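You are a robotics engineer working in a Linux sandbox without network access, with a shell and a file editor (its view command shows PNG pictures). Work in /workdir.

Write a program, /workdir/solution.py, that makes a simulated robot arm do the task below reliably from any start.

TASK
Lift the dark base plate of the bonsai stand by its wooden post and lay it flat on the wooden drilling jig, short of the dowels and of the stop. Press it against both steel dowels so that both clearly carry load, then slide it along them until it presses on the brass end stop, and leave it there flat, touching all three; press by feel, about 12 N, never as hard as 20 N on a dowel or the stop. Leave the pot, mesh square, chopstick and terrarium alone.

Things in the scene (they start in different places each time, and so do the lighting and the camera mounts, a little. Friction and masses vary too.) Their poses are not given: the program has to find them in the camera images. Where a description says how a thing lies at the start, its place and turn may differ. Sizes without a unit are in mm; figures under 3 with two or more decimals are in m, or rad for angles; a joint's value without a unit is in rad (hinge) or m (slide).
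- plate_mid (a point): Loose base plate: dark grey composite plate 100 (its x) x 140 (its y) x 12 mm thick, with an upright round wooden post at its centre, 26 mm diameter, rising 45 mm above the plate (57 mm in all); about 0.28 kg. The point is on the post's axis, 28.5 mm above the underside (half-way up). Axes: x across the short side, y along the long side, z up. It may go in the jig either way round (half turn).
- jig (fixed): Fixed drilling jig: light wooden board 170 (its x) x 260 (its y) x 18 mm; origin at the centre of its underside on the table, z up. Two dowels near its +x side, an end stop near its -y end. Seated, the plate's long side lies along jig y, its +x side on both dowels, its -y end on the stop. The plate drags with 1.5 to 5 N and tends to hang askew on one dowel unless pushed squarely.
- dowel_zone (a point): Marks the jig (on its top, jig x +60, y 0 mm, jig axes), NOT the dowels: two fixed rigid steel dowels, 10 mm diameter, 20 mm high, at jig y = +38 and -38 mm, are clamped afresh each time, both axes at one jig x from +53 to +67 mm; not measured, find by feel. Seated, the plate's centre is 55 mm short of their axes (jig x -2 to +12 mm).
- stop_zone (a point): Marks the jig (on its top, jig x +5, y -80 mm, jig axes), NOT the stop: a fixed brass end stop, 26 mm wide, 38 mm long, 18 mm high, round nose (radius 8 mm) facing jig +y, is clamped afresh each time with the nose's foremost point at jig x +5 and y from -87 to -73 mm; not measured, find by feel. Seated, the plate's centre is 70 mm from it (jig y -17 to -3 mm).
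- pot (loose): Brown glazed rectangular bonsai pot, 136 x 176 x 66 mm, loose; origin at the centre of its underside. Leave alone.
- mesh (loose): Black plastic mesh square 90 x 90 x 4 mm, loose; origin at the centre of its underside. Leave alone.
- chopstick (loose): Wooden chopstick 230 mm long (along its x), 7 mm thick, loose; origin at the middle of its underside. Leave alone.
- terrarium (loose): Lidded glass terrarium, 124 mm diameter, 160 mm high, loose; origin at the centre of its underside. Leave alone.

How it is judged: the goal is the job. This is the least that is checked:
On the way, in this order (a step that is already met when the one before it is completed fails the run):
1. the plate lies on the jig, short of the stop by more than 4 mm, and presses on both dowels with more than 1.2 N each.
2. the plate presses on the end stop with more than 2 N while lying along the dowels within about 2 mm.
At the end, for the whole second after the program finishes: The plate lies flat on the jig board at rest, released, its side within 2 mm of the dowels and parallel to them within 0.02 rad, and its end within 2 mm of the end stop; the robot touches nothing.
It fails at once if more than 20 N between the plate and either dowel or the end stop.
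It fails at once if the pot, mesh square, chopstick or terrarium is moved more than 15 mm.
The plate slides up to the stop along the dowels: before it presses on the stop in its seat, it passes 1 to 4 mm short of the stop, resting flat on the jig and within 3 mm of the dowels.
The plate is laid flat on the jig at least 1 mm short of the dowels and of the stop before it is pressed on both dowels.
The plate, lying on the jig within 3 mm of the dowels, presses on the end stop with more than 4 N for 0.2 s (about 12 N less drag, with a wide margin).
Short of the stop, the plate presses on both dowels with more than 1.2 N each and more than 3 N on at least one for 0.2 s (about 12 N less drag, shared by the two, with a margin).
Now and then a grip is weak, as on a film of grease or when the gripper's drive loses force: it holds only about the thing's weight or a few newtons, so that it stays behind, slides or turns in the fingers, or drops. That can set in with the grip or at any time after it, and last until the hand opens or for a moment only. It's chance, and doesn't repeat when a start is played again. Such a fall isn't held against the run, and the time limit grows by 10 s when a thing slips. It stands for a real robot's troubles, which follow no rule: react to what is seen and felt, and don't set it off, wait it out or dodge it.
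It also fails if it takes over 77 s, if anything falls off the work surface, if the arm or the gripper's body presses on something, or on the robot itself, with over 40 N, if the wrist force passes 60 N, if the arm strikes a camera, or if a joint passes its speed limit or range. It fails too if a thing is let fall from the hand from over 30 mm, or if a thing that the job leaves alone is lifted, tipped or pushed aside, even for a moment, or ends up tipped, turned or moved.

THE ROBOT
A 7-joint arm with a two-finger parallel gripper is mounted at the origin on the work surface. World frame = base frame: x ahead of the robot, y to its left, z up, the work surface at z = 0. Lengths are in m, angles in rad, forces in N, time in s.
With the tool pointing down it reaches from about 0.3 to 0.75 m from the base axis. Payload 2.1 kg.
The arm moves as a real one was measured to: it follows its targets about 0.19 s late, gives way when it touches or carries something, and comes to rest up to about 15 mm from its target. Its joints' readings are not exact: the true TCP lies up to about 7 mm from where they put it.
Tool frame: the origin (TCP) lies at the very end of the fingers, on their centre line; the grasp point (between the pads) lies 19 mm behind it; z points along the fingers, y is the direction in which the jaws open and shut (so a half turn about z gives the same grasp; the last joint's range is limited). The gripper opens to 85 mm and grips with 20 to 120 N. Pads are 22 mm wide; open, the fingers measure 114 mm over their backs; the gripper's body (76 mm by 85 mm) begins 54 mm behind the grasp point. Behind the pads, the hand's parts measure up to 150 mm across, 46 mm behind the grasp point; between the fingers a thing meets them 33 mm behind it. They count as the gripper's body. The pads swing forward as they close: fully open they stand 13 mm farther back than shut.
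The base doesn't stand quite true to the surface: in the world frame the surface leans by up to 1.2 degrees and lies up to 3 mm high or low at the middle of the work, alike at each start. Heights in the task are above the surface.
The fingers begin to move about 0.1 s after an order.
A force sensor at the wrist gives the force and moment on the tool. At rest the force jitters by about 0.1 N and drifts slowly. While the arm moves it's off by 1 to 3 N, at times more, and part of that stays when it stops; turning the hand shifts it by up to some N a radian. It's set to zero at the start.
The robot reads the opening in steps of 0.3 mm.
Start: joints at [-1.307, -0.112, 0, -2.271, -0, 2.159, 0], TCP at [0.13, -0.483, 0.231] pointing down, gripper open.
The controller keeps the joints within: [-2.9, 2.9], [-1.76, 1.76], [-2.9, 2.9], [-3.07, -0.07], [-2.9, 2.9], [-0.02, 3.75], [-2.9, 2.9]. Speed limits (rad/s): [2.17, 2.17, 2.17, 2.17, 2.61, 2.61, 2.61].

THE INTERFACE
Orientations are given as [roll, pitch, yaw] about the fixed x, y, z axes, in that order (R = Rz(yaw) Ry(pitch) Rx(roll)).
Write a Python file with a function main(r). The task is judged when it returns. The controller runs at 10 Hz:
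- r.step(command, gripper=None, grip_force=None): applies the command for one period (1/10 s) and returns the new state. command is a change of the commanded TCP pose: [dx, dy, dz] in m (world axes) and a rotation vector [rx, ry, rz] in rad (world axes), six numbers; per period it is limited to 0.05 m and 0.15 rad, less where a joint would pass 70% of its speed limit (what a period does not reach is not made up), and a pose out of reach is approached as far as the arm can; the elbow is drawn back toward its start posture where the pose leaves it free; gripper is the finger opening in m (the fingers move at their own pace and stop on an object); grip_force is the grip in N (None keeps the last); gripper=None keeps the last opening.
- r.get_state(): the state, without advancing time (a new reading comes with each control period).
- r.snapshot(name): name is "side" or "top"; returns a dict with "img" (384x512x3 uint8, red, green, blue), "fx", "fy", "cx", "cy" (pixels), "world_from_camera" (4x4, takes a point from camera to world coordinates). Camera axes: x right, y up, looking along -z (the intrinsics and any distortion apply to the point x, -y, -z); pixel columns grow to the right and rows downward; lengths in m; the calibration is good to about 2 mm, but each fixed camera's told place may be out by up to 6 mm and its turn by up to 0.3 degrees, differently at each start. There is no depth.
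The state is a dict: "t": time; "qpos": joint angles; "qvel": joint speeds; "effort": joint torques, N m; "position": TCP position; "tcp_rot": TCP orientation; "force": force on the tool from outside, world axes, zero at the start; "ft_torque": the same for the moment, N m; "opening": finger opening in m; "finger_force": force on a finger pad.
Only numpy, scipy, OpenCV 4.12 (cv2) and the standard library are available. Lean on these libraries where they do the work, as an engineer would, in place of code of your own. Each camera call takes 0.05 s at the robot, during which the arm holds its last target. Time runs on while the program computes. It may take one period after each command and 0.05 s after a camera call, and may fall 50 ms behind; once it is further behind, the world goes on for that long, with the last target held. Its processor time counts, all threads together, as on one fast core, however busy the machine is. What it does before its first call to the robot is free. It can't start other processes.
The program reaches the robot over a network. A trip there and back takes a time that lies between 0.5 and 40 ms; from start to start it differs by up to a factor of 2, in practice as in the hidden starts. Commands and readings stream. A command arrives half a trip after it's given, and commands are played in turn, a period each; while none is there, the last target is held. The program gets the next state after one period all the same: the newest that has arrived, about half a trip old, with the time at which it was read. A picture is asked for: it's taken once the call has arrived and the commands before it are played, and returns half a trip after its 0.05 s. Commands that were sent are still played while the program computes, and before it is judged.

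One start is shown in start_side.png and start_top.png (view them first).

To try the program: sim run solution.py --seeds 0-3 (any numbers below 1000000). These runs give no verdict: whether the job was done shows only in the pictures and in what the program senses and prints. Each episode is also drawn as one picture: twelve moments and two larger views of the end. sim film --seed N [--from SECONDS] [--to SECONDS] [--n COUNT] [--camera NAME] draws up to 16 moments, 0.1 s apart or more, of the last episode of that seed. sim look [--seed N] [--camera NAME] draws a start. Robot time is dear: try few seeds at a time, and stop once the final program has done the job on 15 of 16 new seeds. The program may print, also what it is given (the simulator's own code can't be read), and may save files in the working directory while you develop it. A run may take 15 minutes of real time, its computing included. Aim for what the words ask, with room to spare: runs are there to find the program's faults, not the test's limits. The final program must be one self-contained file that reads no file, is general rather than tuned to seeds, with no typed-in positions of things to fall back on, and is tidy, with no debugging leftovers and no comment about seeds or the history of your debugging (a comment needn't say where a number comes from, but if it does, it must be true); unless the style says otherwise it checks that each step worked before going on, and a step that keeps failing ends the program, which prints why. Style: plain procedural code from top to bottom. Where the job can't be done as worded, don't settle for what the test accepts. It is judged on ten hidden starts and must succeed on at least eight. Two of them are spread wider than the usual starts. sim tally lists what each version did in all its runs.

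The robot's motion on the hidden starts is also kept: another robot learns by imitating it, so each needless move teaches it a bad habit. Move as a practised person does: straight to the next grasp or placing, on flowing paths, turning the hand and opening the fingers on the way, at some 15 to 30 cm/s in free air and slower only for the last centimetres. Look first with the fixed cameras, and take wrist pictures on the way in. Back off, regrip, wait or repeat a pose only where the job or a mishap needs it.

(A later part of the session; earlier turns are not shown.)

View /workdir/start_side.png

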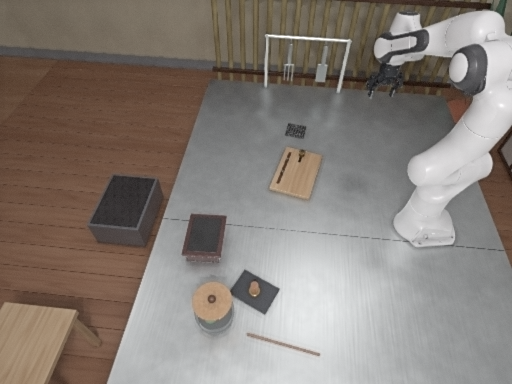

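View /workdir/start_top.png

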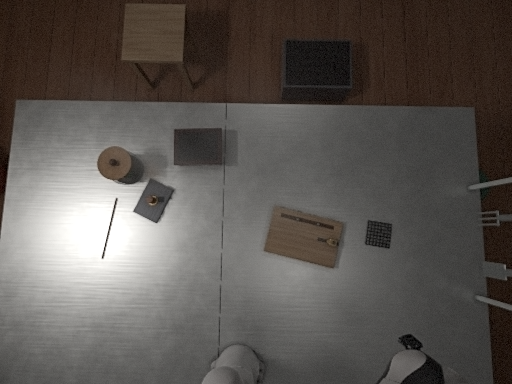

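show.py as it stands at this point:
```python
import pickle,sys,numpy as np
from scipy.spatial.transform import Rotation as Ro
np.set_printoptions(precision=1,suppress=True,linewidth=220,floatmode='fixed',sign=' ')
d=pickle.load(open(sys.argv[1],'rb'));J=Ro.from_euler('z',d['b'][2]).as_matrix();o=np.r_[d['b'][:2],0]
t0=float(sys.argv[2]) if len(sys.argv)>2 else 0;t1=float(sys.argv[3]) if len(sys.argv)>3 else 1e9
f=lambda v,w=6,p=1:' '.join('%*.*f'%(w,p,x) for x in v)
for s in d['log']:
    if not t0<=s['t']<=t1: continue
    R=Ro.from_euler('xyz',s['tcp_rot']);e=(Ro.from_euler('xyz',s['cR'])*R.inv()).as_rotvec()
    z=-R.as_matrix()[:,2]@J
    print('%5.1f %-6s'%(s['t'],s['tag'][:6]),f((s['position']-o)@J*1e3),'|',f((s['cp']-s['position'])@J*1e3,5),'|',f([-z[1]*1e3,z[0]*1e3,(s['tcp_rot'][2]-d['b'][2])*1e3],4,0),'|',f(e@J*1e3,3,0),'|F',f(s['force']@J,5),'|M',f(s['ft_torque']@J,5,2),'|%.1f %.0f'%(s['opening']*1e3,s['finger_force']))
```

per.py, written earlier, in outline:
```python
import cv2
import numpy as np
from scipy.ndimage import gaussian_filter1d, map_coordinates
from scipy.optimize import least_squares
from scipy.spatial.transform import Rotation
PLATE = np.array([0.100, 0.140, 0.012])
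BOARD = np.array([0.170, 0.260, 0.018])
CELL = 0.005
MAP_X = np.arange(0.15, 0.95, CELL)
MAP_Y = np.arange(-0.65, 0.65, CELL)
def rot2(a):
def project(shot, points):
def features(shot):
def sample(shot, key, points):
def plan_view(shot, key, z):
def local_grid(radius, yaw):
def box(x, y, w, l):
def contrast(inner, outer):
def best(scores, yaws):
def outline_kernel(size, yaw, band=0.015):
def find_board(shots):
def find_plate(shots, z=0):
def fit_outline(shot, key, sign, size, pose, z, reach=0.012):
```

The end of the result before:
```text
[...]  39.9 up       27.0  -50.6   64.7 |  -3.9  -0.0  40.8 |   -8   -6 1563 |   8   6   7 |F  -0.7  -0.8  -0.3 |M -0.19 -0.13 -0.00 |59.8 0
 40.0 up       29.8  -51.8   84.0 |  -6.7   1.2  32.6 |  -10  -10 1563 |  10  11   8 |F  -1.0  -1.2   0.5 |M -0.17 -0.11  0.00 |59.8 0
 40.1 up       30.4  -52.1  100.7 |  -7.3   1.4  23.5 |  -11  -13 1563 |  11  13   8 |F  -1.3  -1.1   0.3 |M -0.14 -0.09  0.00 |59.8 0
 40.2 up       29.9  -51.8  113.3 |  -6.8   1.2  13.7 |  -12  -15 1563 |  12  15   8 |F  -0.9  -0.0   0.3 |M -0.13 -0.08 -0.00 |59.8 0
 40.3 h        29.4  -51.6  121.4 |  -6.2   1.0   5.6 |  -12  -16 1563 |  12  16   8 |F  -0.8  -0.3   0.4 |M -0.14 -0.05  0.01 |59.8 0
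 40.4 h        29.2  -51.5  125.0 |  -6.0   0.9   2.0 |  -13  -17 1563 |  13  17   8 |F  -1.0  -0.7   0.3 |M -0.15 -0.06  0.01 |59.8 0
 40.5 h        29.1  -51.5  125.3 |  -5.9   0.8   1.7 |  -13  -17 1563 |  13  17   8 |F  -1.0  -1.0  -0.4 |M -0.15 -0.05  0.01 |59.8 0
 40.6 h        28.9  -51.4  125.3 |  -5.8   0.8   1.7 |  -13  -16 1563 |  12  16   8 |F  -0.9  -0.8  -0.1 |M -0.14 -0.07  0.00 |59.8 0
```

```bash
cd /workdir; python3 show.py logs/ex1_0.609.pkl 7.5 39 | awk 'NR%3==0'; cat > tv.py <<'E'
import pickle,glob,cv2,numpy as np
from per import *
rows=[]
for f in sorted(glob.glob('logs/ex1*')):
    d=pickle.load(open(f,'rb'));row=[]
    for s,t,sd in d['sh']:
        u,v=project(sd,s['position']*[1,1,.7]);u,v=int(u),int(v)
        row.append(cv2.resize(sd['img'][v-45:v+45,u-40:u+40],None,fx=4,fy=4,interpolation=cv2.INTER_CUBIC))
    rows.append(np.hstack(row))
cv2.imwrite('pics/r.png',np.vstack(rows)[:,:,::-1])
E
python3 tv.py
```

View /workdir/pics/r.png

```text
  7.8 h      -210.4  369.3   26.3 |   1.3   2.4  -2.2 |   -2   13 -368 |   2 -13  -8 |F   1.0  -0.2   0.3 |M -0.02 -0.09  0.00 |70.0 0
  8.1 servo  -209.9  368.8   26.1 |   1.4   1.8  -4.1 |   -5   10 -367 |   5 -10  -9 |F   1.0  -0.2   0.0 |M -0.02 -0.07  0.00 |70.0 0
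  8.4 servo  -208.5  367.1   24.9 |   0.5   2.6  -5.8 |   -8    7 -369 |   8  -7  -7 |F   0.9  -0.2   0.0 |M -0.03 -0.07  0.00 |70.0 0
  8.7 servo  -208.2  366.2   21.9 |  -0.1   3.7  -4.3 |  -10    6 -369 |  10  -6  -7 |F   1.0  -0.3   0.2 |M -0.02 -0.07  0.01 |70.0 0
  9.1 grip   -208.3  366.3   21.0 |   0.0   3.7  -3.4 |  -12    5 -368 |  12  -5  -8 |F   1.1  -0.6   0.3 |M -0.01 -0.07  0.01 |43.2 0
  9.4 grip   -207.3  367.3   21.8 |  -1.0   2.7  -4.1 |  -10    2 -372 |  10  -2  -4 |F  -0.1  -1.1   3.6 |M  0.03  0.11  0.05 |24.5 70
  9.7 grip   -207.3  367.4   21.8 |  -1.1   2.5  -4.1 |  -10    1 -374 |  10  -1  -2 |F  -0.1  -1.3   4.2 |M  0.04  0.15  0.06 |24.5 70
 10.0 grip   -207.2  367.6   21.7 |  -1.1   2.3  -4.1 |  -10    1 -377 |  10  -1   1 |F  -0.1  -1.5   4.5 |M  0.05  0.17  0.06 |24.5 70
 10.3 lift   -207.1  367.9   21.9 |  -1.2   2.1  14.1 |   -9    0 -379 |   9  -0   4 |F   0.9  -0.5  -1.1 |M  0.07 -0.02  0.03 |24.5 69
 10.6 lift   -204.8  369.5   33.2 |  -3.6   0.5  39.5 |   -5   -6 -381 |   5   6   5 |F   0.7  -0.3  -4.3 |M -0.01 -0.04  0.01 |24.5 69
 10.9 lift   -202.7  370.1   72.0 |  -5.7  -0.1  28.2 |   -6  -10 -382 |   6  10   6 |F   0.9  -0.1  -3.4 |M -0.00 -0.06  0.00 |24.5 69
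 11.2 h      -202.7  370.1   94.0 |  -5.6  -0.2   8.6 |   -4  -15 -382 |   4  15   6 |F   0.8  -0.3  -2.6 |M -0.02 -0.02  0.00 |24.5 69
 11.5 h      -202.8  369.8   94.4 |  -5.5   0.1   8.3 |   -5  -14 -382 |   5  14   6 |F   0.9  -0.1  -3.5 |M -0.02 -0.02  0.00 |24.5 69
 11.8 carry  -202.6  369.4   94.4 |  -2.3  -6.0   8.3 |   -5  -14 -383 |   5  14 -14 |F   0.8  -0.0  -3.4 |M  0.03  0.01  0.01 |24.5 69
 12.1 carry  -194.3  356.2   94.3 |   5.8 -23.2   8.4 |   -5  -13 -420 |   5  13 -80 |F   0.7   0.3  -3.4 |M  0.07  0.02  0.01 |24.5 69
 12.4 carry  -172.7  317.6   94.3 |  10.4 -33.4   8.3 |   -7  -13 -534 |   8  13 -131 |F   0.3  -0.4  -3.4 |M  0.07 -0.01  0.01 |24.5 69
 12.7 carry  -147.5  259.9   94.8 |  17.2 -35.6   7.9 |   -9  -14 -712 |  10  13 -154 |F  -0.2   0.5  -3.4 |M  0.03 -0.01  0.00 |24.5 69
 13.0 carry  -120.1  196.2   98.9 |  24.0 -35.5   3.8 |   -8  -16 -919 |  10  15 -161 |F   0.0   0.9  -2.4 |M  0.04  0.00  0.01 |24.5 69
 13.3 carry   -88.8  133.6  100.2 |  24.8 -32.8   2.4 |  -10  -15 -1130 |  11  15 -152 |F  -1.1   0.4  -2.4 |M  0.03 -0.02 -0.01 |24.5 69
 13.6 carry   -59.8   77.6  100.0 |  22.0 -25.7   2.7 |  -12  -13 -1320 |  13  13 -127 |F  -1.0   1.0  -4.0 |M  0.03 -0.04 -0.00 |24.5 69
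 13.9 carry   -36.9   35.6   99.3 |  15.5 -14.2   3.3 |  -14  -12 -1465 |  14  11 -85 |F  -0.0   0.2  -3.7 |M  0.03 -0.06 -0.00 |24.5 69
 14.2 h       -23.9   12.6   98.0 |   5.9   2.4   4.6 |  -18  -10 -1540 |  18  10 -31 |F  -0.2   0.1  -3.3 |M -0.00 -0.08 -0.01 |24.5 69
 14.5 h       -20.8   13.8   96.7 |   2.8   1.2   5.9 |  -11  -11 -1554 |  11  10 -17 |F  -0.4   0.5  -2.8 |M  0.10 -0.04 -0.01 |24.5 69
 14.8 servo   -19.7   16.5   97.1 |   3.6  -1.4   8.1 |   -2  -11 -1558 |   2  11 -13 |F  -0.4   0.4  -3.4 |M  0.06 -0.03 -0.00 |24.5 69
 15.1 servo   -17.6   17.0   99.4 |   2.1  -3.3   7.4 |    5  -13 -1561 |  -5  13 -10 |F  -0.5   0.7  -3.3 |M  0.04 -0.04  0.00 |24.5 69
 15.5 desc    -17.1   15.0   99.8 |   1.3  -2.2   5.9 |    6  -13 -1561 |  -6  13  -9 |F  -0.3   0.4  -3.2 |M  0.03 -0.04 -0.00 |24.5 69
 15.8 desc    -18.0   15.5   97.2 |   2.3  -2.7  -6.1 |    7   -8 -1561 |  -7   8 -10 |F  -0.7   0.6  -2.9 |M  0.03 -0.07  0.00 |24.5 69
 16.1 desc    -23.3   16.0   81.2 |   7.6  -3.2  -9.6 |   10   14 -1562 | -11 -14  -9 |F  -0.5   0.7  -3.3 |M  0.02 -0.06 -0.00 |24.5 69
 16.4 desc    -23.7   15.7   62.8 |   7.9  -2.9  -0.8 |   10   18 -1562 | -10 -18  -9 |F  -0.3   0.6  -3.4 |M  0.04 -0.13 -0.00 |24.5 69
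 16.7 h       -23.9   15.8   57.0 |   8.2  -3.0   4.9 |   10   19 -1562 | -10 -19  -9 |F  -0.2   0.8  -3.3 |M  0.02 -0.13 -0.00 |24.5 69
 17.0 touch   -23.6   15.7   57.2 |   7.8  -2.9   3.7 |   10   19 -1562 | -10 -19  -9 |F  -0.5   0.7  -3.0 |M  0.02 -0.13 -0.00 |24.5 69
 17.3 touch   -23.4   15.7   56.9 |   7.6  -2.9   1.1 |   10   18 -1562 | -10 -18  -9 |F  -0.5   0.7  -3.0 |M  0.02 -0.12  0.00 |24.5 69
 17.6 touch   -23.3   15.7   54.0 |   7.6  -2.9   1.0 |    9   18 -1562 | -10 -18  -9 |F  -0.3   0.4  -3.3 |M  0.03 -0.13  0.00 |24.5 69
 17.9 touch   -23.4   15.6   50.8 |   7.6  -2.9   1.1 |    9   18 -1562 |  -9 -18  -9 |F  -0.3   0.8  -3.2 |M  0.04 -0.12 -0.00 |24.5 69
 18.2 touch   -23.4   15.6   47.9 |   7.6  -2.8   1.0 |    9   18 -1562 |  -9 -18  -9 |F  -0.1   0.4  -3.2 |M  0.02 -0.13 -0.01 |24.5 69
 18.5 touch   -23.4   15.6   45.0 |   7.7  -2.8   1.0 |    9   18 -1562 |  -9 -18  -9 |F  -0.4   0.8  -3.0 |M  0.02 -0.12 -0.00 |24.5 69
 18.8 touch   -23.5   15.6   42.0 |   7.7  -2.8   1.0 |    9   18 -1562 |  -9 -18  -9 |F  -0.4   0.7  -3.2 |M  0.03 -0.12 -0.00 |24.5 69
 19.1 touch   -23.2   15.5   40.0 |   7.4  -2.7  -0.1 |    9   17 -1562 |  -9 -17  -9 |F  -0.4   0.6  -2.2 |M  0.06 -0.11  0.00 |24.5 69
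 19.4 touch   -22.6   15.5   39.9 |   6.8  -2.7  -2.9 |    9   15 -1562 |  -9 -15  -9 |F  -1.2   0.6  -0.4 |M  0.07 -0.05  0.01 |24.5 69
 19.7 touch   -21.9   15.4   39.7 |   6.2  -2.6  -5.7 |    9   13 -1562 |  -9 -13  -9 |F  -1.4   0.7   1.0 |M  0.10  0.01  0.00 |24.5 69
 20.0 touch   -21.2   15.3   39.5 |   5.5  -2.5  -8.5 |    8   10 -1562 |  -8 -10  -9 |F  -1.6   0.8   2.5 |M  0.13  0.05  0.01 |24.5 70
 20.3 h       -20.6   15.3   39.3 |   4.9  -2.5  -9.4 |    8    8 -1562 |  -8  -8  -9 |F  -2.1   0.7   3.5 |M  0.12  0.07  0.01 |24.5 70
 20.6 h       -20.6   15.3   39.3 |   4.9  -2.5  -9.4 |    8    8 -1562 |  -8  -8  -9 |F  -2.0   0.9   3.7 |M  0.13  0.10  0.00 |24.5 70
 20.9 h       -20.6   15.3   39.3 |   4.9  -2.5  -9.3 |    8    8 -1562 |  -8  -8  -9 |F  -2.2   0.8   3.9 |M  0.15  0.12  0.01 |24.5 70
 21.4 px      -20.5   15.2   39.3 |   7.7  -2.5  -9.4 |    8    8 -1562 |  -8  -8  -9 |F  -2.1   0.9   3.3 |M  0.11  0.09  0.01 |24.5 70
 21.7 px      -17.8   15.1   39.2 |   8.1  -2.4  -9.3 |    8    5 -1562 |  -8  -5  -9 |F  -2.1   0.8   3.4 |M  0.12  0.08  0.01 |24.5 70
 22.0 px      -14.0   15.1   39.1 |   7.2  -2.3  -9.1 |    7    1 -1562 |  -7  -1  -9 |F  -2.0   0.4   3.7 |M  0.12  0.08  0.01 |24.5 70
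 22.3 px      -10.2   15.0   39.0 |   6.5  -2.2  -9.0 |    7   -3 -1562 |  -7   3  -9 |F  -1.8   0.7   3.6 |M  0.15  0.27  0.01 |24.5 70
 22.6 px       -7.0   15.0   39.0 |   6.3  -2.2  -9.1 |    6   -7 -1562 |  -6   7  -9 |F  -2.1   0.6   4.3 |M  0.19  0.69  0.01 |24.5 69
 22.9 px       -4.1   15.0   39.2 |   6.3  -2.2  -9.2 |    6  -10 -1562 |  -6  10  -9 |F  -2.4   0.6   5.0 |M  0.20  0.88  0.02 |24.5 69
 23.2 px       -1.2   15.1   39.2 |   6.4  -2.3  -9.2 |    6  -10 -1562 |  -6  10  -9 |F  -2.4   0.7   4.8 |M  0.21  0.89  0.02 |24.5 69
 23.5 px        1.8   15.1   39.2 |   6.5  -2.3  -9.3 |    6  -10 -1562 |  -6  10  -9 |F  -2.4   0.5   4.9 |M  0.20  0.89  0.03 |24.5 69
 23.8 px        4.8   15.1   39.3 |   6.5  -2.3  -9.3 |    6  -10 -1562 |  -6  10  -9 |F  -2.2   0.5   4.9 |M  0.19  0.88  0.02 |24.5 69
 24.1 px        7.7   15.1   39.3 |   6.5  -2.3  -9.3 |    6  -10 -1562 |  -6  10  -9 |F  -2.1   0.7   5.1 |M  0.20  0.89  0.02 |24.5 69
 24.4 px       10.7   15.1   39.3 |   6.5  -2.3  -9.4 |    6   -9 -1562 |  -6   9  -9 |F  -2.4   0.7   4.9 |M  0.20  0.88  0.02 |24.5 69
 24.7 px       12.8   15.0   39.3 |   7.5  -2.2  -9.4 |    6   -7 -1562 |  -6   7  -9 |F  -4.2   0.7   5.3 |M  0.21  1.09 -0.01 |24.5 69
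 25.0 px       12.8   15.0   39.4 |  10.4  -2.2  -9.4 |    6   -3 -1563 |  -6   3  -8 |F  -6.3   0.6   5.5 |M  0.20  1.27  0.00 |24.5 70
 25.3 px       13.0   15.0   39.6 |  13.3  -2.2  -9.7 |    6    2 -1563 |  -6  -2  -8 |F  -7.6   0.9   6.0 |M  0.19  1.60 -0.00 |24.5 70
 25.6 px       13.1   15.0   40.0 |  16.1  -2.2 -10.0 |    6    8 -1564 |  -6  -8  -7 |F  -8.9   0.6   6.6 |M  0.18  1.94 -0.01 |24.5 70
 25.9 px       13.3   14.9   40.3 |  19.0  -2.2 -10.3 |    7   15 -1564 |  -7 -15  -7 |F -10.2   0.9   7.3 |M  0.18  2.30 -0.00 |24.5 70
 26.2 px       13.5   14.9   40.7 |  21.8  -2.1 -10.7 |    7   22 -1564 |  -7 -22  -7 |F -11.6   1.0   8.1 |M  0.16  2.66 -0.02 |24.5 70
 26.5 h        13.5   14.9   40.9 |  21.7  -2.1 -10.9 |    7   27 -1565 |  -7 -27  -6 |F -12.3   1.0   8.2 |M  0.17  2.82 -0.02 |24.5 70
 26.8 h        13.5   14.9   40.9 |  21.7  -2.1 -10.9 |    7   27 -1565 |  -7 -27  -6 |F -12.1   0.9   8.2 |M  0.17  2.82 -0.01 |24.5 70
 27.1 rz+      13.5   14.9   40.9 |  21.7  -2.1 -10.9 |    7   27 -1565 |  -7 -27  -6 |F -12.2   1.0   8.2 |M  0.17  2.81 -0.02 |24.5 70
 27.4 rz+      13.5   14.8   40.9 |  21.7  -2.1 -10.9 |    6   27 -1564 |  -6 -27   3 |F -12.2   1.1   8.2 |M  0.18  2.81 -0.06 |24.5 70
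 27.7 rz+      13.5   14.8   40.9 |  21.7  -2.0 -10.9 |    5   27 -1562 |  -5 -27  14 |F -12.2   1.0   8.2 |M  0.18  2.82 -0.14 |24.5 70
 28.0 rz+      13.5   14.8   40.9 |  21.7  -2.0 -10.9 |    5   27 -1560 |  -4 -27  19 |F -12.3   0.9   8.5 |M  0.18  2.82 -0.19 |24.5 70
 28.3 rz-      13.5   14.8   40.9 |  21.7  -2.0 -10.9 |    4   27 -1560 |  -4 -27  15 |F -12.1   1.0   8.3 |M  0.18  2.82 -0.20 |24.5 70
 28.6 rz-      13.5   14.8   40.9 |  21.8  -2.0 -10.9 |    4   27 -1560 |  -4 -27   6 |F -12.3   0.8   8.4 |M  0.21  2.82 -0.19 |24.5 70
 28.9 rz-      13.5   14.8   40.9 |  21.8  -2.0 -10.9 |    4   27 -1560 |  -5 -27  -7 |F -12.2   0.9   8.3 |M  0.25  2.81 -0.16 |24.5 70
 29.2 rz-      13.5   14.8   40.9 |  21.7  -2.0 -10.9 |    4   27 -1564 |  -5 -27 -16 |F -12.2   1.2   8.2 |M  0.31  2.80  0.01 |24.5 70
 29.5 rz-      13.6   14.8   40.9 |  21.7  -2.0 -10.9 |    4   27 -1569 |  -5 -27 -22 |F -11.9   1.7   8.2 |M  0.47  2.79  0.18 |24.5 70
 29.8 rz-      13.6   14.8   40.9 |  21.7  -2.0 -10.9 |    5   27 -1574 |  -5 -27 -26 |F -12.1   1.5   8.2 |M  0.50  2.78  0.30 |24.5 70
 30.1 rz0      13.6   14.9   40.9 |  21.7  -2.1 -10.9 |    5   27 -1576 |  -5 -27 -24 |F -12.2   1.5   8.2 |M  0.50  2.78  0.35 |24.5 70
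 30.4 rz0      13.6   14.9   40.9 |  21.7  -2.1 -10.9 |    5   27 -1576 |  -5 -27 -14 |F -12.1   1.3   8.1 |M  0.44  2.79  0.35 |24.5 70
 30.7 rz0      13.6   14.9   40.9 |  21.7  -2.2 -10.9 |    5   27 -1576 |  -5 -27  -2 |F -12.2   0.9   8.0 |M  0.33  2.80  0.33 |24.5 70
 31.0 rz0      13.6   15.0   40.9 |  21.7  -2.2 -10.9 |    4   27 -1575 |  -4 -27   5 |F -12.1   0.8   8.1 |M  0.27  2.81  0.31 |24.5 70
 31.3 py       13.6   14.9   40.9 |  21.7  -5.1 -11.0 |    4   27 -1575 |  -4 -27   4 |F -12.3   1.3   8.1 |M  0.42  2.81  0.31 |24.5 70
 31.6 py       13.6   14.8   41.0 |  21.7  -8.0 -11.0 |    5   28 -1575 |  -4 -28   4 |F -12.2   2.5   8.2 |M  0.75  2.81  0.28 |24.5 70
 31.9 py       13.6   14.7   41.0 |  21.7 -10.9 -11.0 |    6   29 -1574 |  -6 -29   3 |F -12.1   3.7   8.2 |M  1.02  2.83  0.26 |24.5 70
 32.2 py       13.6   14.5   41.0 |  21.7 -13.7 -11.0 |    7   29 -1573 |  -7 -29   2 |F -12.4   4.9   8.2 |M  1.25  2.84  0.24 |24.5 70
 32.5 py       13.6   13.4   41.0 |  21.7 -15.6 -11.1 |    8   30 -1573 |  -8 -30   2 |F -12.4   5.4   8.2 |M  1.34  2.84  0.23 |24.5 70
 32.8 py       13.6   10.5   41.0 |  21.7 -15.7 -11.0 |    8   30 -1572 |  -8 -30   1 |F -12.0   5.6   8.6 |M  1.34  2.84  0.23 |24.5 70
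 33.1 py       13.6    7.4   41.0 |  21.7 -15.6 -11.0 |    8   30 -1572 |  -8 -30   1 |F -12.3   5.3   8.5 |M  1.33  2.84  0.25 |24.5 70
 33.4 py       13.6    4.5   41.0 |  21.7 -15.7 -11.0 |    8   30 -1572 |  -8 -30   1 |F -11.9   5.5   8.4 |M  1.32  2.84  0.25 |24.5 70
 33.7 py       13.6    1.5   41.0 |  21.7 -15.7 -11.0 |    8   30 -1572 |  -8 -30   1 |F -12.0   5.5   8.6 |M  1.31  2.84  0.26 |24.5 70
 34.0 py       13.6   -1.5   41.0 |  21.7 -15.7 -11.0 |    8   30 -1572 |  -8 -30   1 |F -12.1   5.3   8.5 |M  1.30  2.84  0.26 |24.5 70
 34.3 py       13.5   -4.5   40.9 |  21.7 -15.7 -11.0 |    9   31 -1572 |  -9 -31   1 |F -12.1   5.4   8.4 |M  1.29  2.85  0.26 |24.5 70
 34.6 py       13.5   -7.5   40.9 |  21.7 -15.7 -10.9 |    9   31 -1572 |  -9 -31   1 |F -12.4   5.3   8.5 |M  1.29  2.86  0.27 |24.5 70
 34.9 py       13.5  -10.5   40.9 |  21.7 -15.7 -10.9 |    9   31 -1572 |  -9 -31   1 |F -12.2   5.4   8.1 |M  1.28  2.86  0.27 |24.5 70
 35.2 py       13.5  -12.9   40.9 |  21.7 -16.3 -10.9 |    9   31 -1572 |  -9 -31   1 |F -12.4   6.5   8.5 |M  1.57  2.85  0.23 |24.5 70
 35.5 py       13.5  -13.0   40.9 |  21.7 -19.2 -11.0 |   10   32 -1571 | -10 -32   0 |F -12.5   7.3   8.5 |M  1.78  2.86  0.21 |24.5 70
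 35.8 py       13.5  -13.1   41.0 |  21.7 -22.1 -11.0 |   11   33 -1571 | -11 -33   0 |F -12.6   8.8   8.4 |M  2.03  2.88  0.16 |24.5 70
 36.1 py       13.5  -13.1   41.0 |  21.7 -25.1 -11.0 |   13   34 -1571 | -13 -34  -0 |F -12.7  10.1   8.8 |M  2.30  2.89  0.13 |24.5 70
 36.4 py       13.5  -13.2   41.1 |  21.7 -28.0 -11.1 |   14   34 -1570 | -14 -34  -1 |F -12.7  11.3   8.8 |M  2.55  2.91  0.10 |24.5 70
 36.7 py       13.5  -13.3   41.1 |  21.7 -30.9 -11.2 |   16   35 -1570 | -16 -35  -1 |F -12.9  12.4   9.0 |M  2.82  2.94  0.07 |24.5 70
 37.0 py       13.5  -13.4   41.2 |  21.7 -33.8 -11.2 |   18   36 -1570 | -18 -36  -1 |F -12.9  13.5   8.8 |M  3.08  2.95  0.03 |24.5 70
 37.3 py       13.5  -13.5   41.3 |  21.7 -36.7 -11.3 |   19   37 -1569 | -19 -37  -2 |F -13.1  14.8   9.0 |M  3.36  2.97  0.00 |24.5 70
 37.6 h        13.5  -13.6   41.4 |  21.7 -36.7 -11.4 |   21   38 -1569 | -21 -38  -2 |F -13.1  15.1   8.8 |M  3.43  2.99 -0.01 |24.5 70
 37.9 h        13.5  -13.6   41.4 |  21.7 -36.7 -11.4 |   21   38 -1569 | -21 -38  -2 |F -12.9  15.1   8.8 |M  3.41  2.99 -0.00 |24.5 70
 38.3 open     13.5  -13.6   41.4 |  21.7 -36.7 -11.4 |   21   38 -1569 | -21 -38  -2 |F -13.0  15.1   9.0 |M  3.40  3.00 -0.00 |24.5 70
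 38.6 open     25.6  -44.7   34.9 |   9.7  -5.5  -4.9 |    9   14 -1585 |  -9 -14  15 |F   0.1  -0.3   0.0 |M -0.10 -0.11  0.00 |59.8 0
 38.9 open     26.5  -48.3   33.1 |   8.8  -1.9  -3.1 |    9   14 -1586 |  -9 -14  15 |F  -4.9   0.6   2.5 |M  0.06  1.03  0.05 |59.8 2
```

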